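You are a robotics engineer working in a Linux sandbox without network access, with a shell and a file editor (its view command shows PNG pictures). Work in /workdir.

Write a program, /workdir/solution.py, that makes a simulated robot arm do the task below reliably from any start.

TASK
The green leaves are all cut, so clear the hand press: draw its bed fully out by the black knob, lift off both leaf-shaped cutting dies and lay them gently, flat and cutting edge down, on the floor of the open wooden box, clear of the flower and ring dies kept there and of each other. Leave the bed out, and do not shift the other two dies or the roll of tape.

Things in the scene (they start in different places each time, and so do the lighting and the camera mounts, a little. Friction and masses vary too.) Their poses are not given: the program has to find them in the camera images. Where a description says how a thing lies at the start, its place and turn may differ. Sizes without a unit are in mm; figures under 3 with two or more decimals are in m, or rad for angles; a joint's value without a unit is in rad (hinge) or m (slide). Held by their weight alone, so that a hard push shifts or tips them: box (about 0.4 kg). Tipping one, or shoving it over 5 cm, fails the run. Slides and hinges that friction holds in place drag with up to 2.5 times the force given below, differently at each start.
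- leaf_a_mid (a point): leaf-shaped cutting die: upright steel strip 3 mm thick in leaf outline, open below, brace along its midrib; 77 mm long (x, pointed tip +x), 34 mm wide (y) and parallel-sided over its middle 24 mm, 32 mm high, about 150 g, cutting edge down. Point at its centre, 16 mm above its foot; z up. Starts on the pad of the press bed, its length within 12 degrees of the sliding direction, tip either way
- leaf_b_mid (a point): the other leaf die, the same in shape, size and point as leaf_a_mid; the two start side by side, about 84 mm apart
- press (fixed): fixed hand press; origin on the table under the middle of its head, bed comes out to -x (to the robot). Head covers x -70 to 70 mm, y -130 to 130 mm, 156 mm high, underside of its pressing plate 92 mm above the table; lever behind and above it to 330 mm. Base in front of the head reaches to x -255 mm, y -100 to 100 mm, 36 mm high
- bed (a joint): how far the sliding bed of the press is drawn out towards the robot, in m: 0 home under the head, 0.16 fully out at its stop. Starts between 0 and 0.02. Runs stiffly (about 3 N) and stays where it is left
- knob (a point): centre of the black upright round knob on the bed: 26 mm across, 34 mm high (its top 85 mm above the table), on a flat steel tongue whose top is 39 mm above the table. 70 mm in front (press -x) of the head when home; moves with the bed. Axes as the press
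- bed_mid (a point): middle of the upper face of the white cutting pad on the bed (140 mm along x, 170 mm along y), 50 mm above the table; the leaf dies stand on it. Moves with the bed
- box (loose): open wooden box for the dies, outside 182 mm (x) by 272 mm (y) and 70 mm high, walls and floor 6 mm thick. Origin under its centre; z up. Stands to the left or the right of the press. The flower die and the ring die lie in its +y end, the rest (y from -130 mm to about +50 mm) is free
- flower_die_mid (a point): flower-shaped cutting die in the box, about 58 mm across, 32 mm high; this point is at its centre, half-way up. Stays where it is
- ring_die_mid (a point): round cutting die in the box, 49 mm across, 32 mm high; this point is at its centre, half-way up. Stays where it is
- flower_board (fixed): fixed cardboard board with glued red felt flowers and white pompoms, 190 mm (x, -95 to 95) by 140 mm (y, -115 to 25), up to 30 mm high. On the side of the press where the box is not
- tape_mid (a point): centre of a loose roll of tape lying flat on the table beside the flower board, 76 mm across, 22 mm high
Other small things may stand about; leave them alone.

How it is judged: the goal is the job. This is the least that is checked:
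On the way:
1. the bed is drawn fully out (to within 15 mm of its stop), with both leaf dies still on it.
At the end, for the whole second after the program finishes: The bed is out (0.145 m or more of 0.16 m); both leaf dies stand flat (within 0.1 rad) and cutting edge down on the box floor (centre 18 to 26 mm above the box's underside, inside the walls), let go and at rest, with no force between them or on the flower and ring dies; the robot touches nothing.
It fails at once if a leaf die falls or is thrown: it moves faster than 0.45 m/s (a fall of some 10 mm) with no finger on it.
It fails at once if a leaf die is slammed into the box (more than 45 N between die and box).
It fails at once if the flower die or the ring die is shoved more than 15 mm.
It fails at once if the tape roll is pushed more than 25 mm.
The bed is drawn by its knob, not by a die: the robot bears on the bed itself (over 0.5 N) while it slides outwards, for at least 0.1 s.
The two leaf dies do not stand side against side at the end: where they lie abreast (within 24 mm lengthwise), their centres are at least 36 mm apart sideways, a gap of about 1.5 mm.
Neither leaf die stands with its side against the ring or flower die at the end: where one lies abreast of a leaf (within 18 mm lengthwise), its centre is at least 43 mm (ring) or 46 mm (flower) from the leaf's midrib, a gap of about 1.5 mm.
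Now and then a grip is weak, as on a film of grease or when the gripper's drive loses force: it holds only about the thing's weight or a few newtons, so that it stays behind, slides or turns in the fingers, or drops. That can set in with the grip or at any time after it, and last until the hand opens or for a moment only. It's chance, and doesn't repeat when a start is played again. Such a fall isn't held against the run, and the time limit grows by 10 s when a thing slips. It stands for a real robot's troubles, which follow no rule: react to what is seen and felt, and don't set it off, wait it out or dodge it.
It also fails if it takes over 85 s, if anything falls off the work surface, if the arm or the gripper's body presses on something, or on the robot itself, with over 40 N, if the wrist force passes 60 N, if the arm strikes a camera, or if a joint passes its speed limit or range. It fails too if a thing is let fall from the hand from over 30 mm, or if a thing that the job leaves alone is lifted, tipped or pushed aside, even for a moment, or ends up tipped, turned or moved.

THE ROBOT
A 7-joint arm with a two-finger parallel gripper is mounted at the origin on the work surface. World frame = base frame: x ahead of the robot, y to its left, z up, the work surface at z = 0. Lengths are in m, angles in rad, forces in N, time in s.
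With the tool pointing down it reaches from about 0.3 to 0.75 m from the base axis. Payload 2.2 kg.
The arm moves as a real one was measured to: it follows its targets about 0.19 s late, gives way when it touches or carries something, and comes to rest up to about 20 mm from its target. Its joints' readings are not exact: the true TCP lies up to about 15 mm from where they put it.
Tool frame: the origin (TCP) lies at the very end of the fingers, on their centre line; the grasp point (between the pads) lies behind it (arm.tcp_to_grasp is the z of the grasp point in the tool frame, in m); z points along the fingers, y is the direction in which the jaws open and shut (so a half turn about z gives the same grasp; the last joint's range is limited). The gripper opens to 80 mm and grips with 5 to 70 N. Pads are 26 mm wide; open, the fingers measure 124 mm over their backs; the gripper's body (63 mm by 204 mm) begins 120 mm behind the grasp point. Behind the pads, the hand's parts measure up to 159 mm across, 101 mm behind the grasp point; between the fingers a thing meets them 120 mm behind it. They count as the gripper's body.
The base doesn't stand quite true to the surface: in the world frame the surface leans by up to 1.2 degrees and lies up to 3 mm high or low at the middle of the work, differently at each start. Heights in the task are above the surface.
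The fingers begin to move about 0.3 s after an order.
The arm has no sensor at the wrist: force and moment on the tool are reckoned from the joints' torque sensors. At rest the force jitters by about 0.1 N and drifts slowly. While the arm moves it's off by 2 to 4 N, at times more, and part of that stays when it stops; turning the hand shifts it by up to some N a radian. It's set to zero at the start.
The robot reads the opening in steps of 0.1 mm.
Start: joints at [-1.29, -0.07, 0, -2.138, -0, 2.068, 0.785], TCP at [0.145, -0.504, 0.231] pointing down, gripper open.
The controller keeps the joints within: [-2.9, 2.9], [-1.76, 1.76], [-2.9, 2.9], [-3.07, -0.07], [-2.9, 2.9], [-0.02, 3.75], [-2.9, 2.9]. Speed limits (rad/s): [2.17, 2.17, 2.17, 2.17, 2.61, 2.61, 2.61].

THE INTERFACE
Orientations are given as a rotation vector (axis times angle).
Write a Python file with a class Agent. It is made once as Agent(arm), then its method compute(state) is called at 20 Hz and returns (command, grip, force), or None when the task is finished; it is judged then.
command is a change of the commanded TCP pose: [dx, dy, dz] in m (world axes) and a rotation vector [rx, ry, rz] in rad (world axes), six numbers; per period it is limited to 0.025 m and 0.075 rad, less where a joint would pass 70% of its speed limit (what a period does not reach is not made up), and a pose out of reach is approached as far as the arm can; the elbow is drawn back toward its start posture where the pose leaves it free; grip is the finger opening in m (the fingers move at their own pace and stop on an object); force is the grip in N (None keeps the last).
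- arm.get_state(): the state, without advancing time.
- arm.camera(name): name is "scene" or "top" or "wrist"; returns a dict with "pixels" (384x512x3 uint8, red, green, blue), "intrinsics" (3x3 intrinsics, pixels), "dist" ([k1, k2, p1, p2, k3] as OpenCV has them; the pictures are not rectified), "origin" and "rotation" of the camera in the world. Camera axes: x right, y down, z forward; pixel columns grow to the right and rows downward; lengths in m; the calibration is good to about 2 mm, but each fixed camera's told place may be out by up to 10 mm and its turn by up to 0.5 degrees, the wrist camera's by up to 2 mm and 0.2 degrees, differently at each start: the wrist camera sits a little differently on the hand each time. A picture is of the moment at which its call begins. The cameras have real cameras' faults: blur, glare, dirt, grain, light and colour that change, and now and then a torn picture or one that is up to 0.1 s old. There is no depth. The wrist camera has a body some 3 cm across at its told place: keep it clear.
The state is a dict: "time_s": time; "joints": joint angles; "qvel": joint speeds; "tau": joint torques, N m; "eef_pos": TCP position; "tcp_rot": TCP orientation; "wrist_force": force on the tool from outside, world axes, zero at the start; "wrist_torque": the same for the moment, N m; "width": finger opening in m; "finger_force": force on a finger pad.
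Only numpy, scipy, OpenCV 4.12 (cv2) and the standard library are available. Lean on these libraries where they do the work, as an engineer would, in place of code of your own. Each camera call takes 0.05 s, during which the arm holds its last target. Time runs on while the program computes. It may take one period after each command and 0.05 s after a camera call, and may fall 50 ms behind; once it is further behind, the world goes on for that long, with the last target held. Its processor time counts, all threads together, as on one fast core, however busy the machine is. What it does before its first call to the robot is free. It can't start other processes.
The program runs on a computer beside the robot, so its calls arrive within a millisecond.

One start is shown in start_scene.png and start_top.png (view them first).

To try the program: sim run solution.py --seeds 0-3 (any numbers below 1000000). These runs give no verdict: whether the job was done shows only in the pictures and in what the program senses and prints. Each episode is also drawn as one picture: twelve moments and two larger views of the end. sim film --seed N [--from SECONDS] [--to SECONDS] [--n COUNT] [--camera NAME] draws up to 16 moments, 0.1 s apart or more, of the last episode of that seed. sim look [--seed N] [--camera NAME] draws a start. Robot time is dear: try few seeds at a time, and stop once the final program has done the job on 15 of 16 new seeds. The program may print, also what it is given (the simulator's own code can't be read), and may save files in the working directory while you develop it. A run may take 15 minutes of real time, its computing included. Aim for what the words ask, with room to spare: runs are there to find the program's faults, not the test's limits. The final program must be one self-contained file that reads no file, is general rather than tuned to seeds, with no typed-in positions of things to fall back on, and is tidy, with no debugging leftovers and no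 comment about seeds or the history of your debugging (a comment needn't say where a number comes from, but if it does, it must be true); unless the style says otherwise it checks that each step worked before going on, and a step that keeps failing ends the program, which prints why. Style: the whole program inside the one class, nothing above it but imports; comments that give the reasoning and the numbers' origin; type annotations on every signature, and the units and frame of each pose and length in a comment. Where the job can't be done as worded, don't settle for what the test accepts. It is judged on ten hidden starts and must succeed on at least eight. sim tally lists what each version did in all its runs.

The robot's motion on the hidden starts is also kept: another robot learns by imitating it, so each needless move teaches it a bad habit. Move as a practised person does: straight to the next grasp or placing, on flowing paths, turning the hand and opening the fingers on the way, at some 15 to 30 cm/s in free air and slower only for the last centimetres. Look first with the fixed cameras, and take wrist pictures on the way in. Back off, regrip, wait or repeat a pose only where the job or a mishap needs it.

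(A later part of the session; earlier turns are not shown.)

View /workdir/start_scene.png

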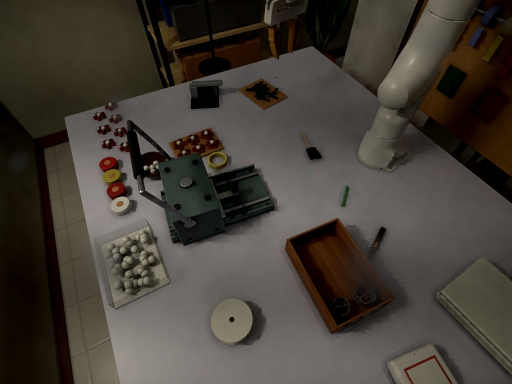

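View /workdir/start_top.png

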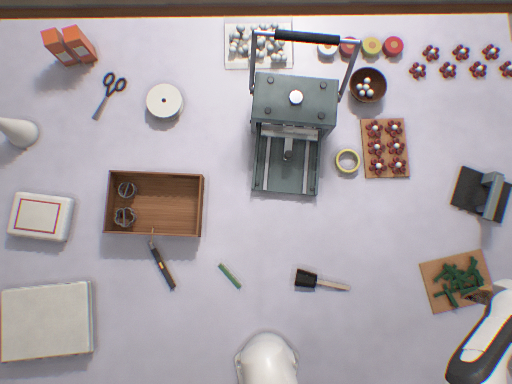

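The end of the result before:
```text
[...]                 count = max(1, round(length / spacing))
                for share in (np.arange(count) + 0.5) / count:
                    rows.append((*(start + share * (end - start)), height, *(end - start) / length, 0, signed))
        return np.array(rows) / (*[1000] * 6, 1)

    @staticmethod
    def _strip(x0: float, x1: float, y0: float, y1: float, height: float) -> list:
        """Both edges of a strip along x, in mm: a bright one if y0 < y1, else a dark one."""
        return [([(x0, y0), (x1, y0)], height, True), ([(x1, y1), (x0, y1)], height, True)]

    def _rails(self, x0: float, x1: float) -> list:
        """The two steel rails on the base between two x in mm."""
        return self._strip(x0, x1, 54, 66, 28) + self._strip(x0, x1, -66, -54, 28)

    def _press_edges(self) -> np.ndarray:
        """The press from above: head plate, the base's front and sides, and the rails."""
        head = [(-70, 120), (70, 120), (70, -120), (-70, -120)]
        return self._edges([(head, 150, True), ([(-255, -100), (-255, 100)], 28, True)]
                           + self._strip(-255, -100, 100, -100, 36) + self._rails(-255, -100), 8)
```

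```bash
cd /workdir && md5sum solution.py && mkdir -p val && seq 100 107 | xargs -P4 -I{} sh -c 'sim run solution.py --seeds {} > val/{}.txt 2>&1'; for s in $(seq 100 107); do echo "== $s"; cat val/$s.txt; done
```

```text
d56726fd6fef0f1db2aeaf23a7797b52  solution.py
== 100
seed 100: ran (23.3 s)
  peaks (forces smoothed over 0.04 s; joint_speed as a share of its limit): {'wrist_N': 19.32, 'joint_speed': 0.33}
  printed:
    Done: the bed is out and both leaf dies stand in the box.
seed 100 drawn, picture: /workdir/pics/film_61_100.png
1 run
== 101
seed 101: ran (23.9 s)
  peaks (forces smoothed over 0.04 s; joint_speed as a share of its limit): {'wrist_N': 13.89, 'joint_speed': 0.32}
  printed:
    Done: the bed is out and both leaf dies stand in the box.
seed 101 drawn, picture: /workdir/pics/film_59_101.png
1 run
== 102
seed 102: ran (24.8 s)
  peaks (forces smoothed over 0.04 s; joint_speed as a share of its limit): {'wrist_N': 14.09, 'joint_speed': 0.4}
  printed:
    Done: the bed is out and both leaf dies stand in the box.
seed 102 drawn, picture: /workdir/pics/film_60_102.png
1 run
== 103
seed 103: ran (24.4 s)
  peaks (forces smoothed over 0.04 s; joint_speed as a share of its limit): {'wrist_N': 15.81, 'joint_speed': 0.31}
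  printed:
    Done: the bed is out and both leaf dies stand in the box.
seed 103 drawn, picture: /workdir/pics/film_58_103.png
1 run
== 104
seed 104: ran (23.5 s)
  peaks (forces smoothed over 0.04 s; joint_speed as a share of its limit): {'wrist_N': 15.02, 'joint_speed': 0.33}
  printed:
    Done: the bed is out and both leaf dies stand in the box.
seed 104 drawn, picture: /workdir/pics/film_62_104.png
1 run
== 105
seed 105: ran (23.8 s)
  peaks (forces smoothed over 0.04 s; joint_speed as a share of its limit): {'wrist_N': 12.99, 'joint_speed': 0.32}
  printed:
    Done: the bed is out and both leaf dies stand in the box.
seed 105 drawn, picture: /workdir/pics/film_63_105.png
1 run
== 106
seed 106: ran (23.45 s)
  peaks (forces smoothed over 0.04 s; joint_speed as a share of its limit): {'wrist_N': 15.78, 'joint_speed': 0.31}
  printed:
    Done: the bed is out and both leaf dies stand in the box.
seed 106 drawn, picture: /workdir/pics/film_64_106.png
1 run
== 107
seed 107: ran (24.9 s)
  peaks (forces smoothed over 0.04 s; joint_speed as a share of its limit): {'wrist_N': 14.14, 'joint_speed': 0.37}
  printed:
    Done: the bed is out and both leaf dies stand in the box.
seed 107 drawn, picture: /workdir/pics/film_65_107.png
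1 run
```

View /workdir/pics/film_61_100.png

```bash
cd /workdir && cat > ends.py <<'E'
import sys,glob,cv2,numpy as np
rows=[]
for s in sys.argv[1:]:
    f=max(glob.glob(f'pics/film_*_{s}.png'),key=lambda p:int(p.split('_')[1]))
    im=cv2.imread(f); r=im[-450:].copy()
    cv2.putText(r,s,(10,60),0,1,(0,255,255),2); rows.append(r)
cv2.imwrite('e_%s.png'%sys.argv[1],np.vstack(rows))
E
python3 ends.py 100 101 102 103; python3 ends.py 104 105 106 107
```

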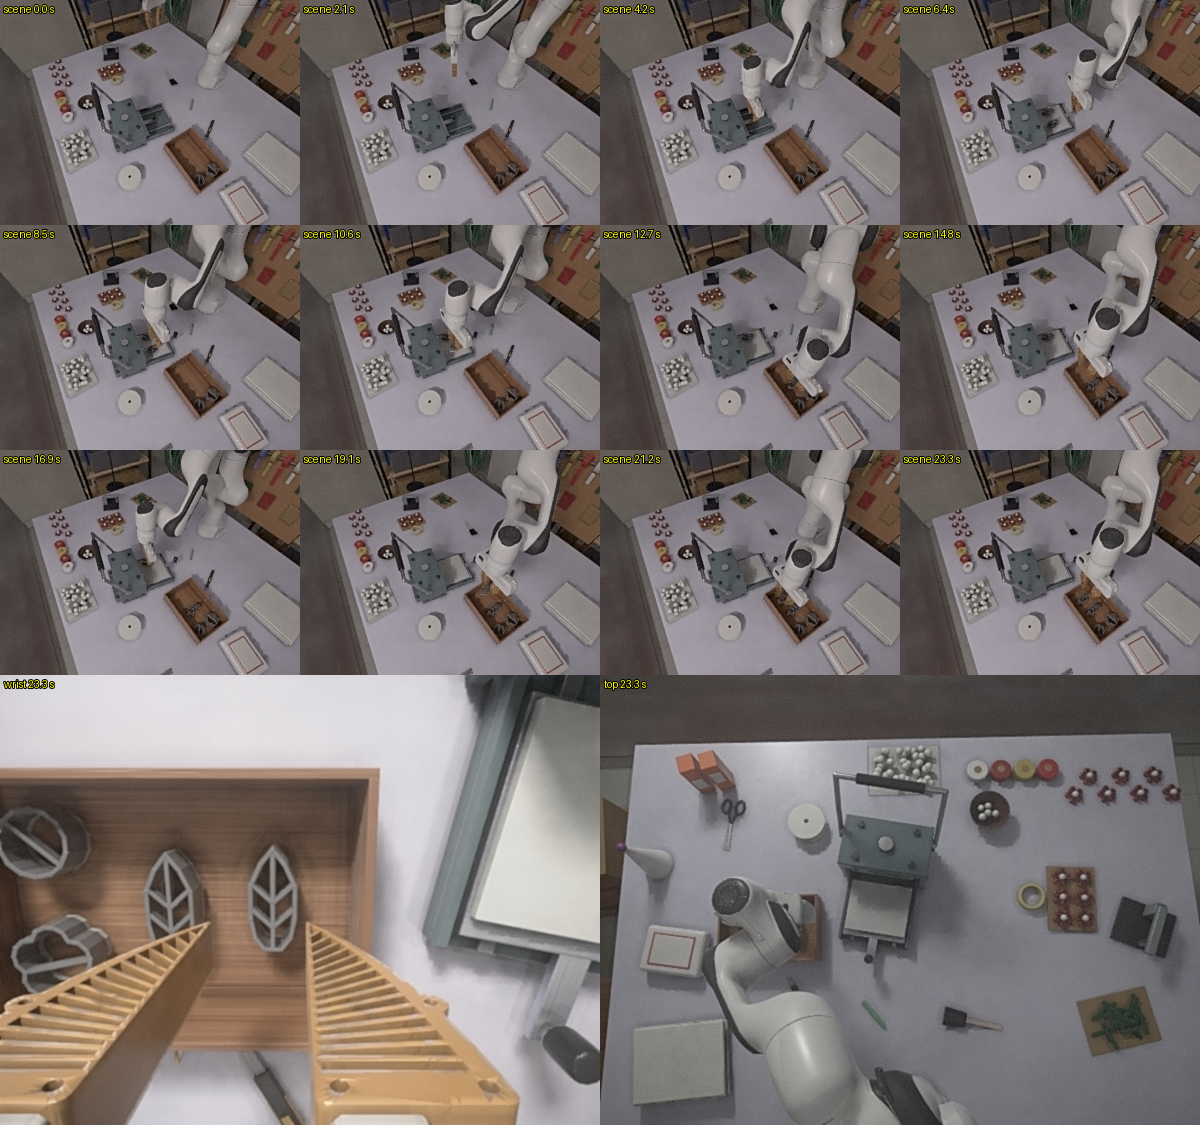

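View /workdir/e_100.png

View /workdir/e_104.png

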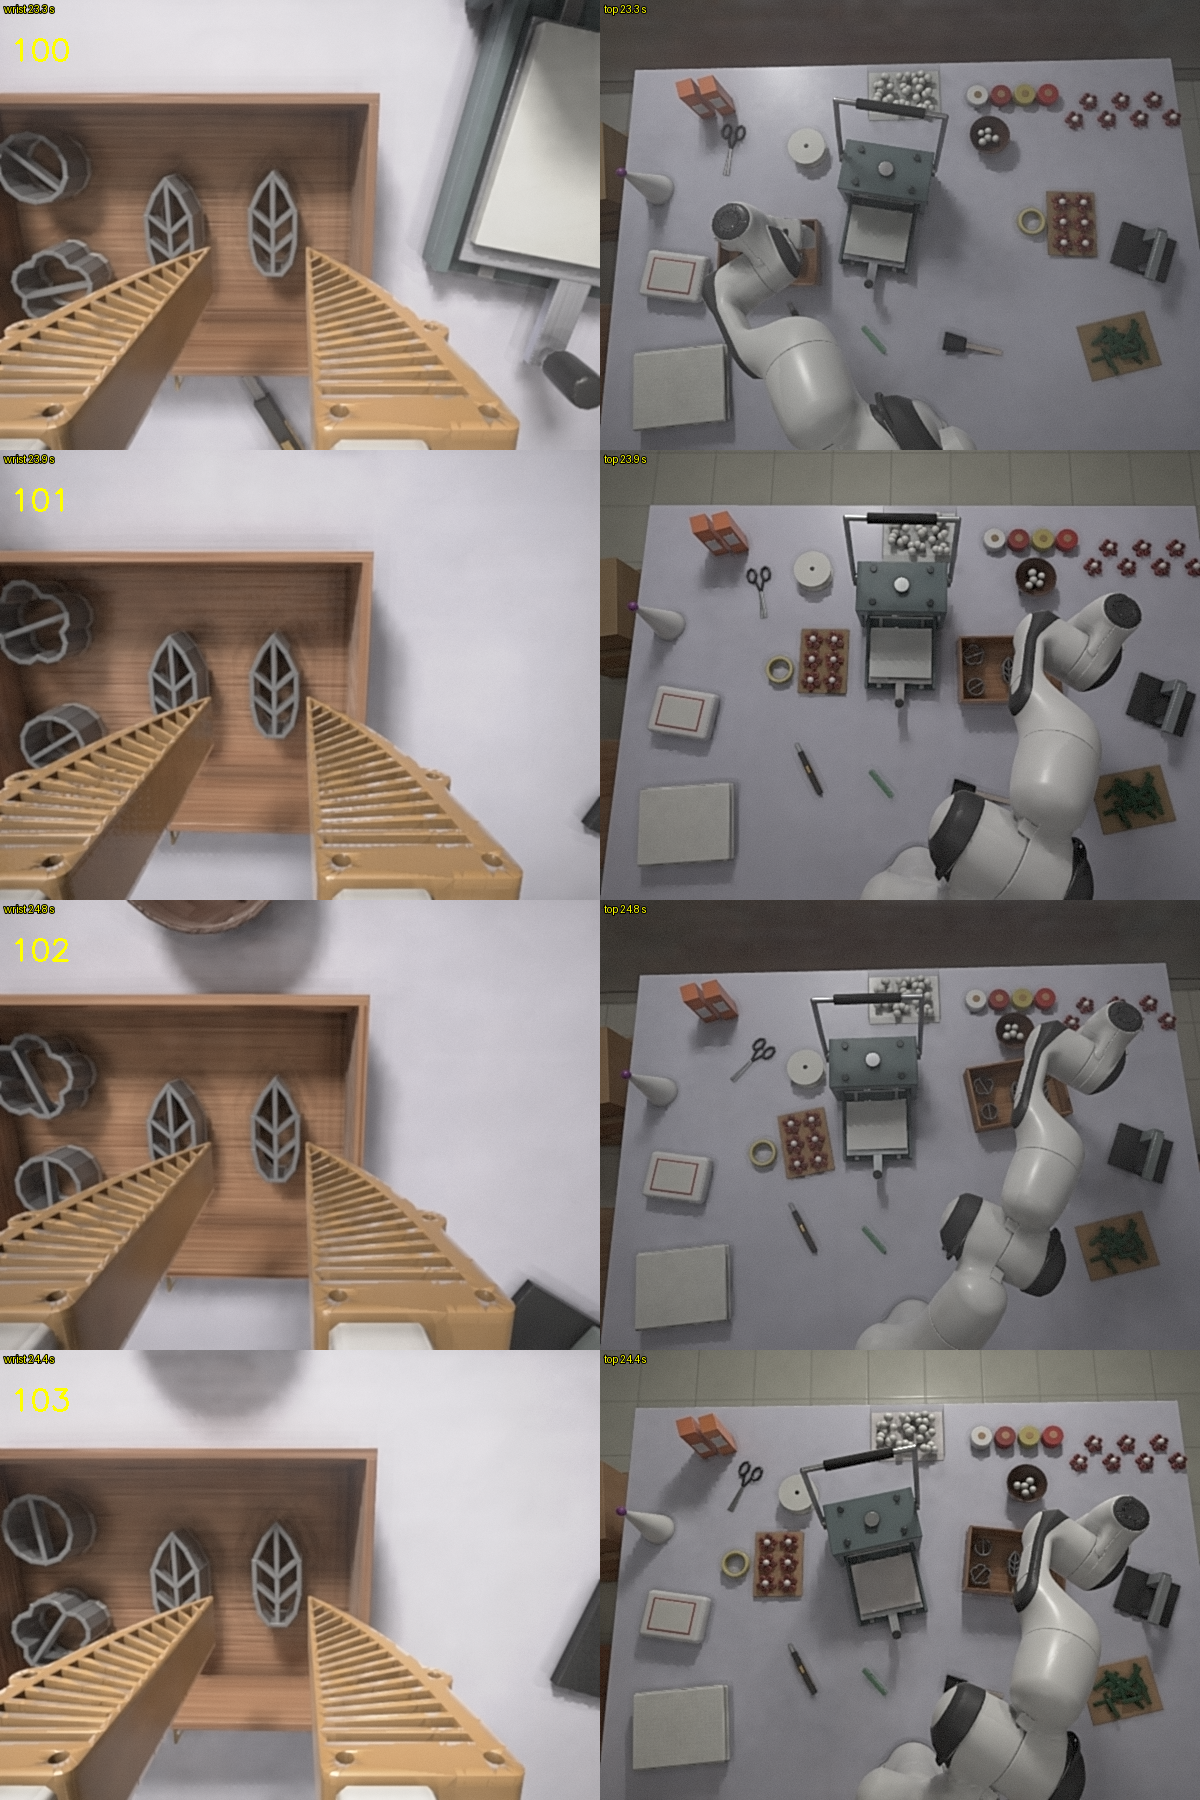

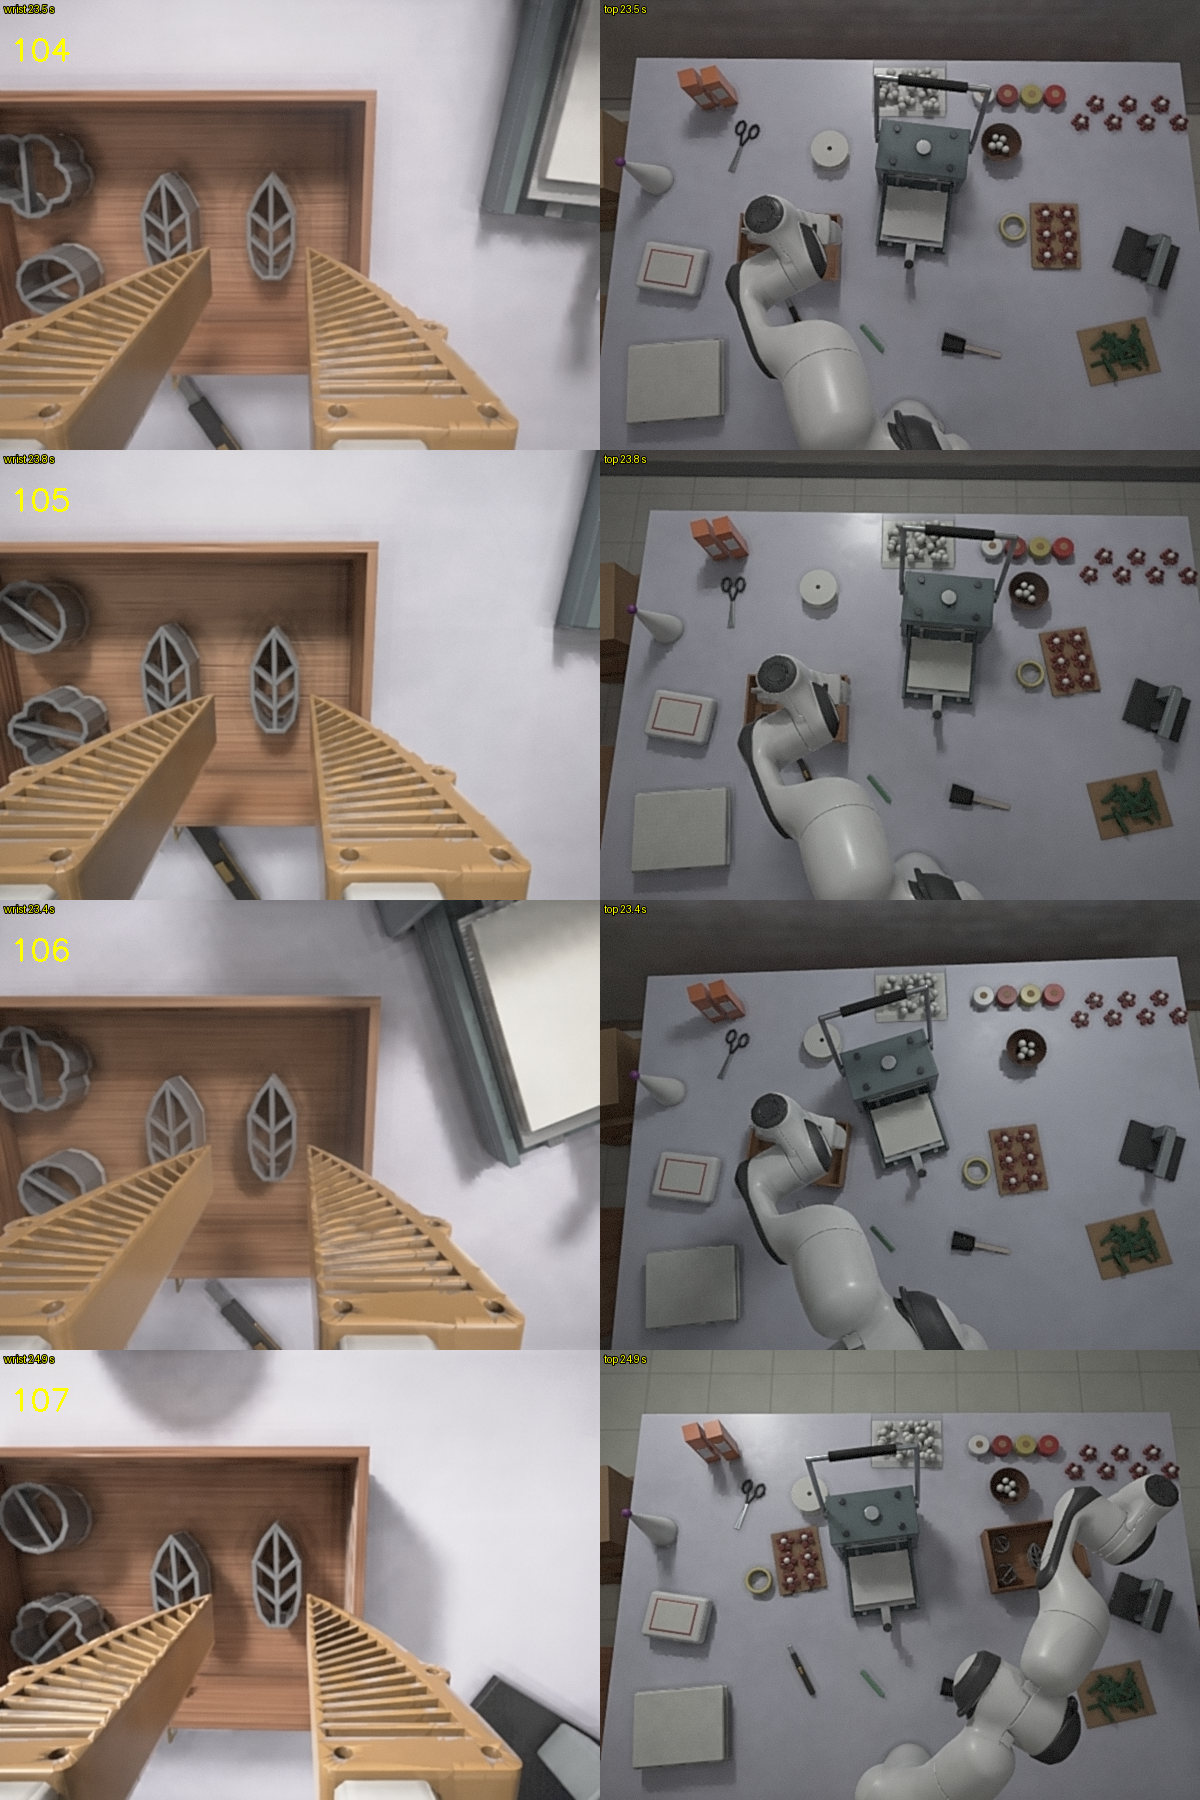

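```bash
cd /workdir && seq 108 115 | xargs -P4 -I{} sh -c 'sim run solution.py --seeds {} > val/{}.txt 2>&1'; for s in $(seq 108 115); do cat val/$s.txt | grep -v "^1 run"; done; python3 ends.py 108 109 110 111; python3 ends.py 112 113 114 115
```

```text
seed 108: ran (25.15 s)
  peaks (forces smoothed over 0.04 s; joint_speed as a share of its limit): {'wrist_N': 15.64, 'joint_speed': 0.31}
  printed:
    Done: the bed is out and both leaf dies stand in the box.
seed 108 drawn, picture: /workdir/pics/film_66_108.png
seed 109: ran (23.1 s)
  peaks (forces smoothed over 0.04 s; joint_speed as a share of its limit): {'wrist_N': 14.31, 'joint_speed': 0.33}
  printed:
    Done: the bed is out and both leaf dies stand in the box.
seed 109 drawn, picture: /workdir/pics/film_68_109.png
seed 110: ran (23.0 s)
  peaks (forces smoothed over 0.04 s; joint_speed as a share of its limit): {'wrist_N': 16.86, 'joint_speed': 0.32}
  printed:
    Done: the bed is out and both leaf dies stand in the box.
seed 110 drawn, picture: /workdir/pics/film_69_110.png
seed 111: ran (24.7 s)
  peaks (forces smoothed over 0.04 s; joint_speed as a share of its limit): {'wrist_N': 13.9, 'joint_speed': 0.42}
  printed:
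    Done: the bed is out and both leaf dies stand in the box.
seed 111 drawn, picture: /workdir/pics/film_67_111.png
seed 112: ran (23.6 s)
  peaks (forces smoothed over 0.04 s; joint_speed as a share of its limit): {'wrist_N': 15.4, 'joint_speed': 0.3}
  printed:
    Done: the bed is out and both leaf dies stand in the box.
seed 112 drawn, picture: /workdir/pics/film_70_112.png
seed 113: ran (23.85 s)
  peaks (forces smoothed over 0.04 s; joint_speed as a share of its limit): {'wrist_N': 19.56, 'joint_speed': 0.3}
  printed:
    Done: the bed is out and both leaf dies stand in the box.
seed 113 drawn, picture: /workdir/pics/film_71_113.png
seed 114: ran (23.15 s)
  peaks (forces smoothed over 0.04 s; joint_speed as a share of its limit): {'wrist_N': 15.27, 'joint_speed': 0.4}
  printed:
    Done: the bed is out and both leaf dies stand in the box.
seed 114 drawn, picture: /workdir/pics/film_72_114.png
seed 115: ran (23.4 s)
  peaks (forces smoothed over 0.04 s; joint_speed as a share of its limit): {'wrist_N': 17.56, 'joint_speed': 0.44}
  printed:
    Done: the bed is out and both leaf dies stand in the box.
seed 115 drawn, picture: /workdir/pics/film_73_115.png
```

View /workdir/e_108.png

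View /workdir/e_112.png

```bash
cd /workdir && sim tally; md5sum solution.py
```

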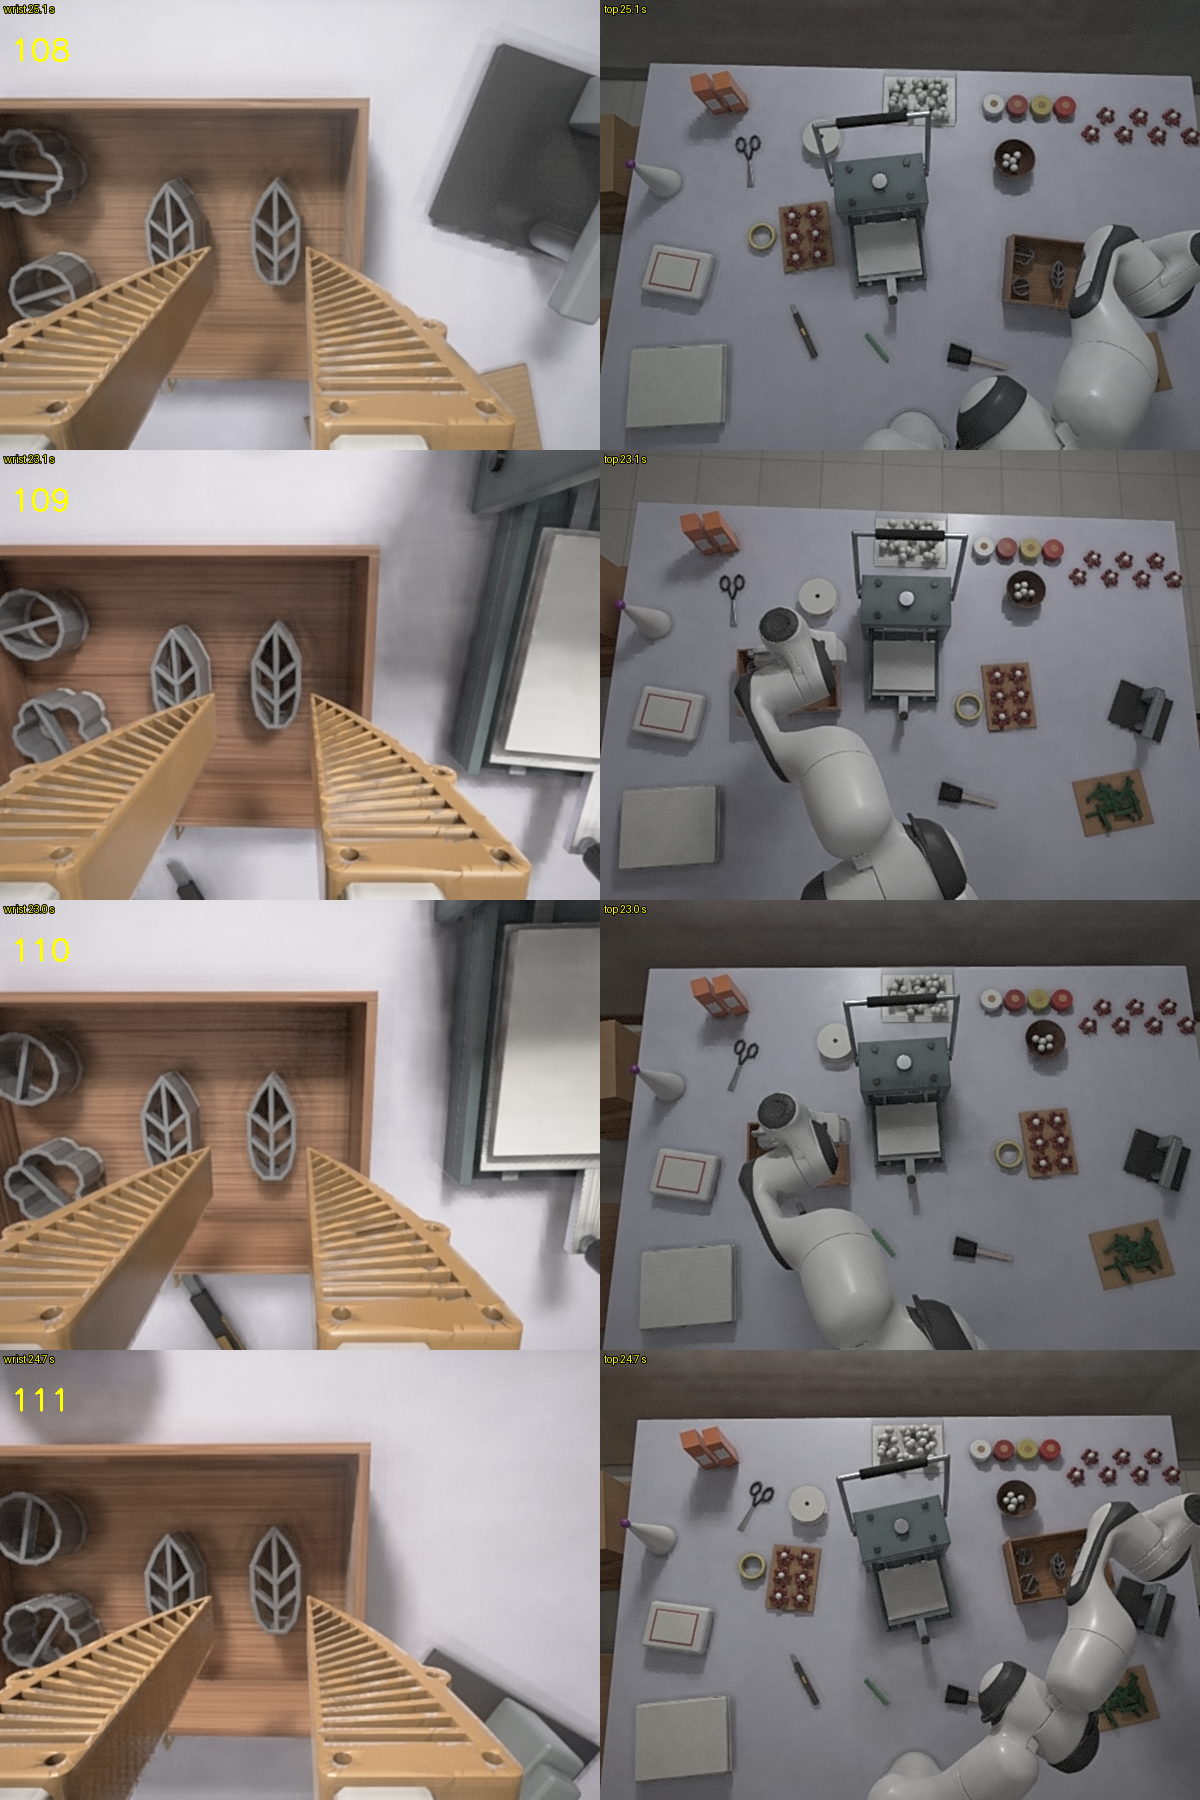

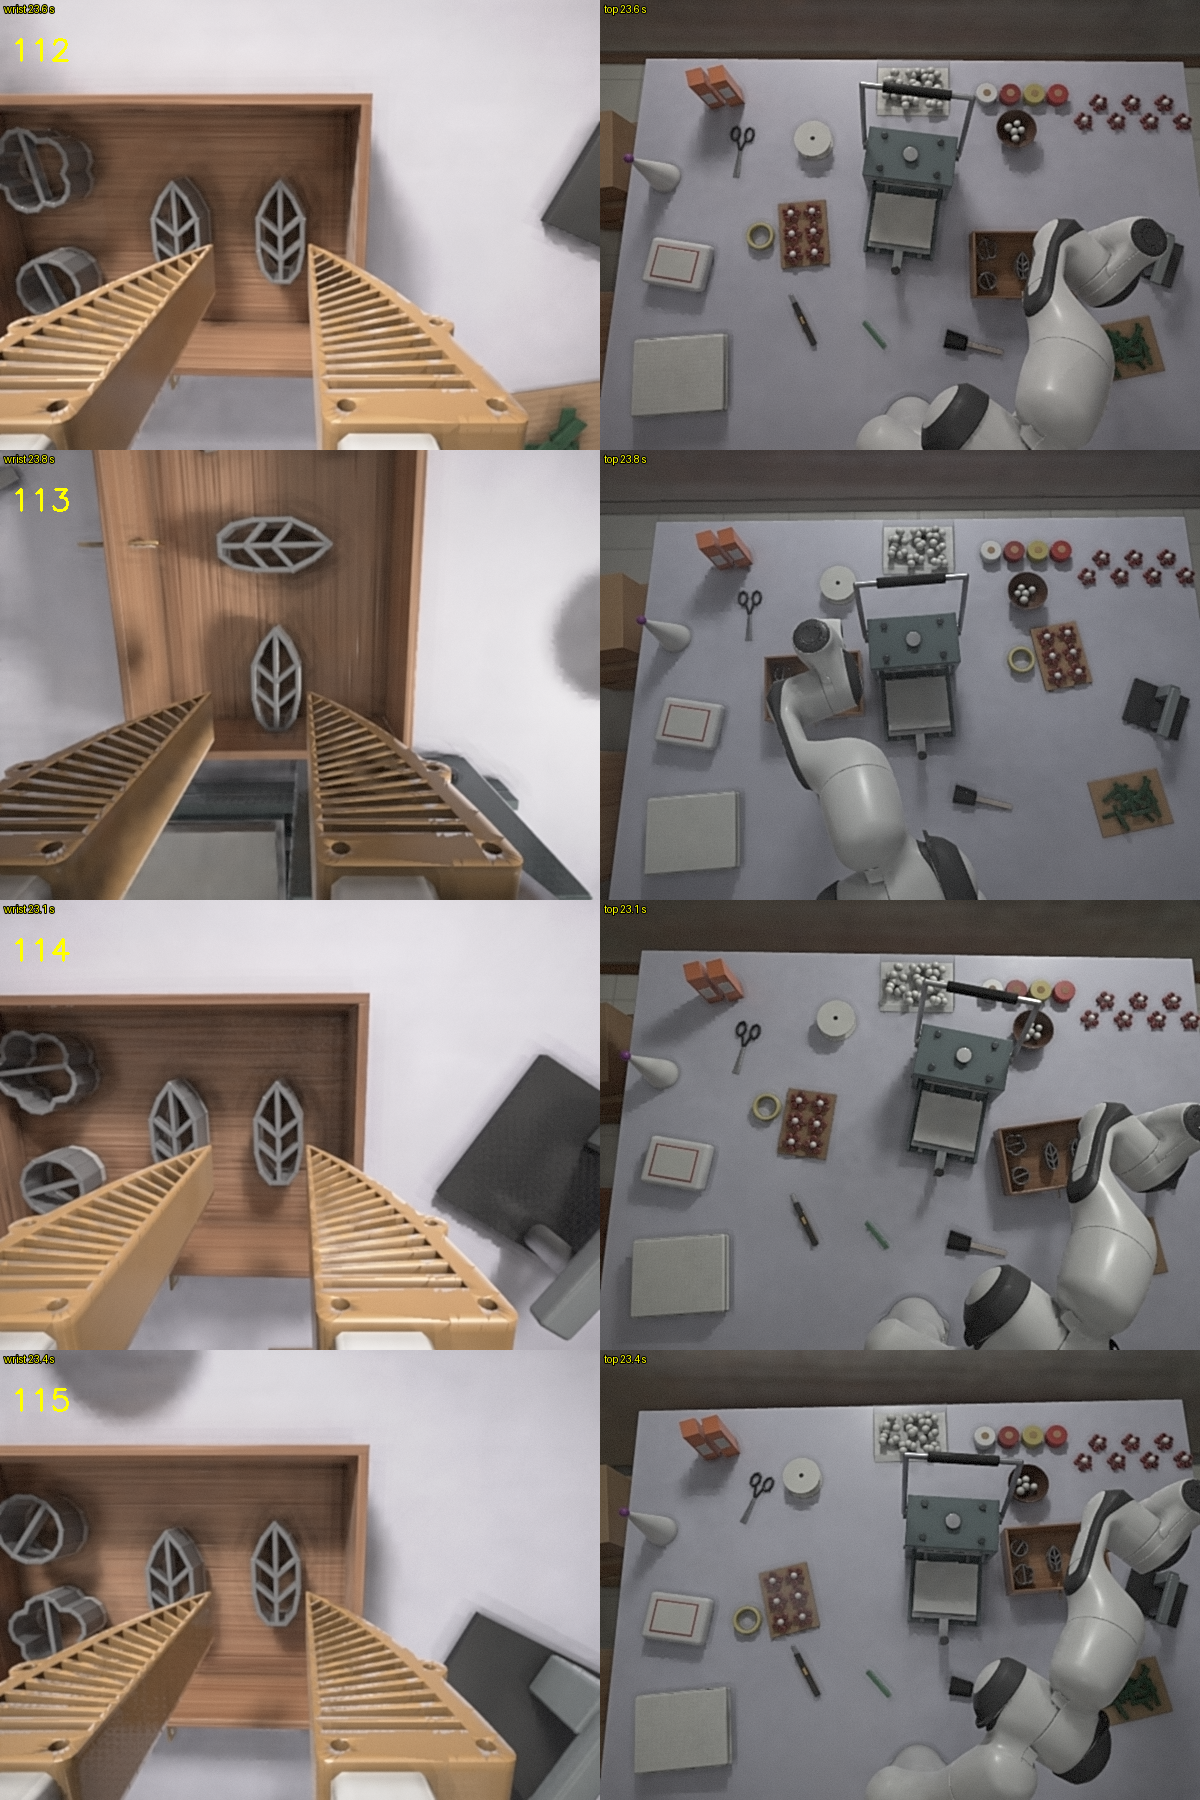

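```text
versions 1-34: 46 runs
version 35, dev_23.py: 1 runs, on seeds 23; peak wrist force 14 N, highest fall 10 mm, largest shift of a thing to be left alone 2 mm
version 36, dev_36.py: 1 runs, on seeds 36; peak wrist force 14 N, highest fall 0 mm, largest shift of a thing to be left alone 0 mm
version 37, dev_20.py: 1 runs, on seeds 20; peak wrist force 22 N, highest fall 0 mm, largest shift of a thing to be left alone 0 mm
version 38, dev_11.py: 1 runs, on seeds 11; peak wrist force 18 N, highest fall 0 mm, largest shift of a thing to be left alone 0 mm
version 39, dev_2.py: 1 runs, on seeds 2; peak wrist force 13 N, highest fall 20 mm, largest shift of a thing to be left alone 0 mm
version 40, dev_42.py: 1 runs, on seeds 42; peak wrist force 21 N, highest fall 0 mm, largest shift of a thing to be left alone 0 mm
version 41, dev_43.py: 1 runs, on seeds 43; peak wrist force 16 N, highest fall 0 mm, largest shift of a thing to be left alone 0 mm
version 42, dev_50.py: 1 runs, on seeds 50; peak wrist force 13 N, highest fall 0 mm, largest shift of a thing to be left alone 0 mm
version 43, dev_53.py: 1 runs, on seeds 53; peak wrist force 14 N, highest fall 0 mm, largest shift of a thing to be left alone 0 mm
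version 44, dev_52.py: 1 runs, on seeds 52; peak wrist force 14 N, highest fall 0 mm, largest shift of a thing to be left alone 0 mm
version 45, dev_51.py: 1 runs, on seeds 51; peak wrist force 15 N, highest fall 0 mm, largest shift of a thing to be left alone 2 mm
version 46, solution.py as it stands: 16 runs, on seeds 100-115; peak wrist force 20 N, highest fall 0 mm, largest shift of a thing to be left alone 3 mm
d56726fd6fef0f1db2aeaf23a7797b52  solution.py
```

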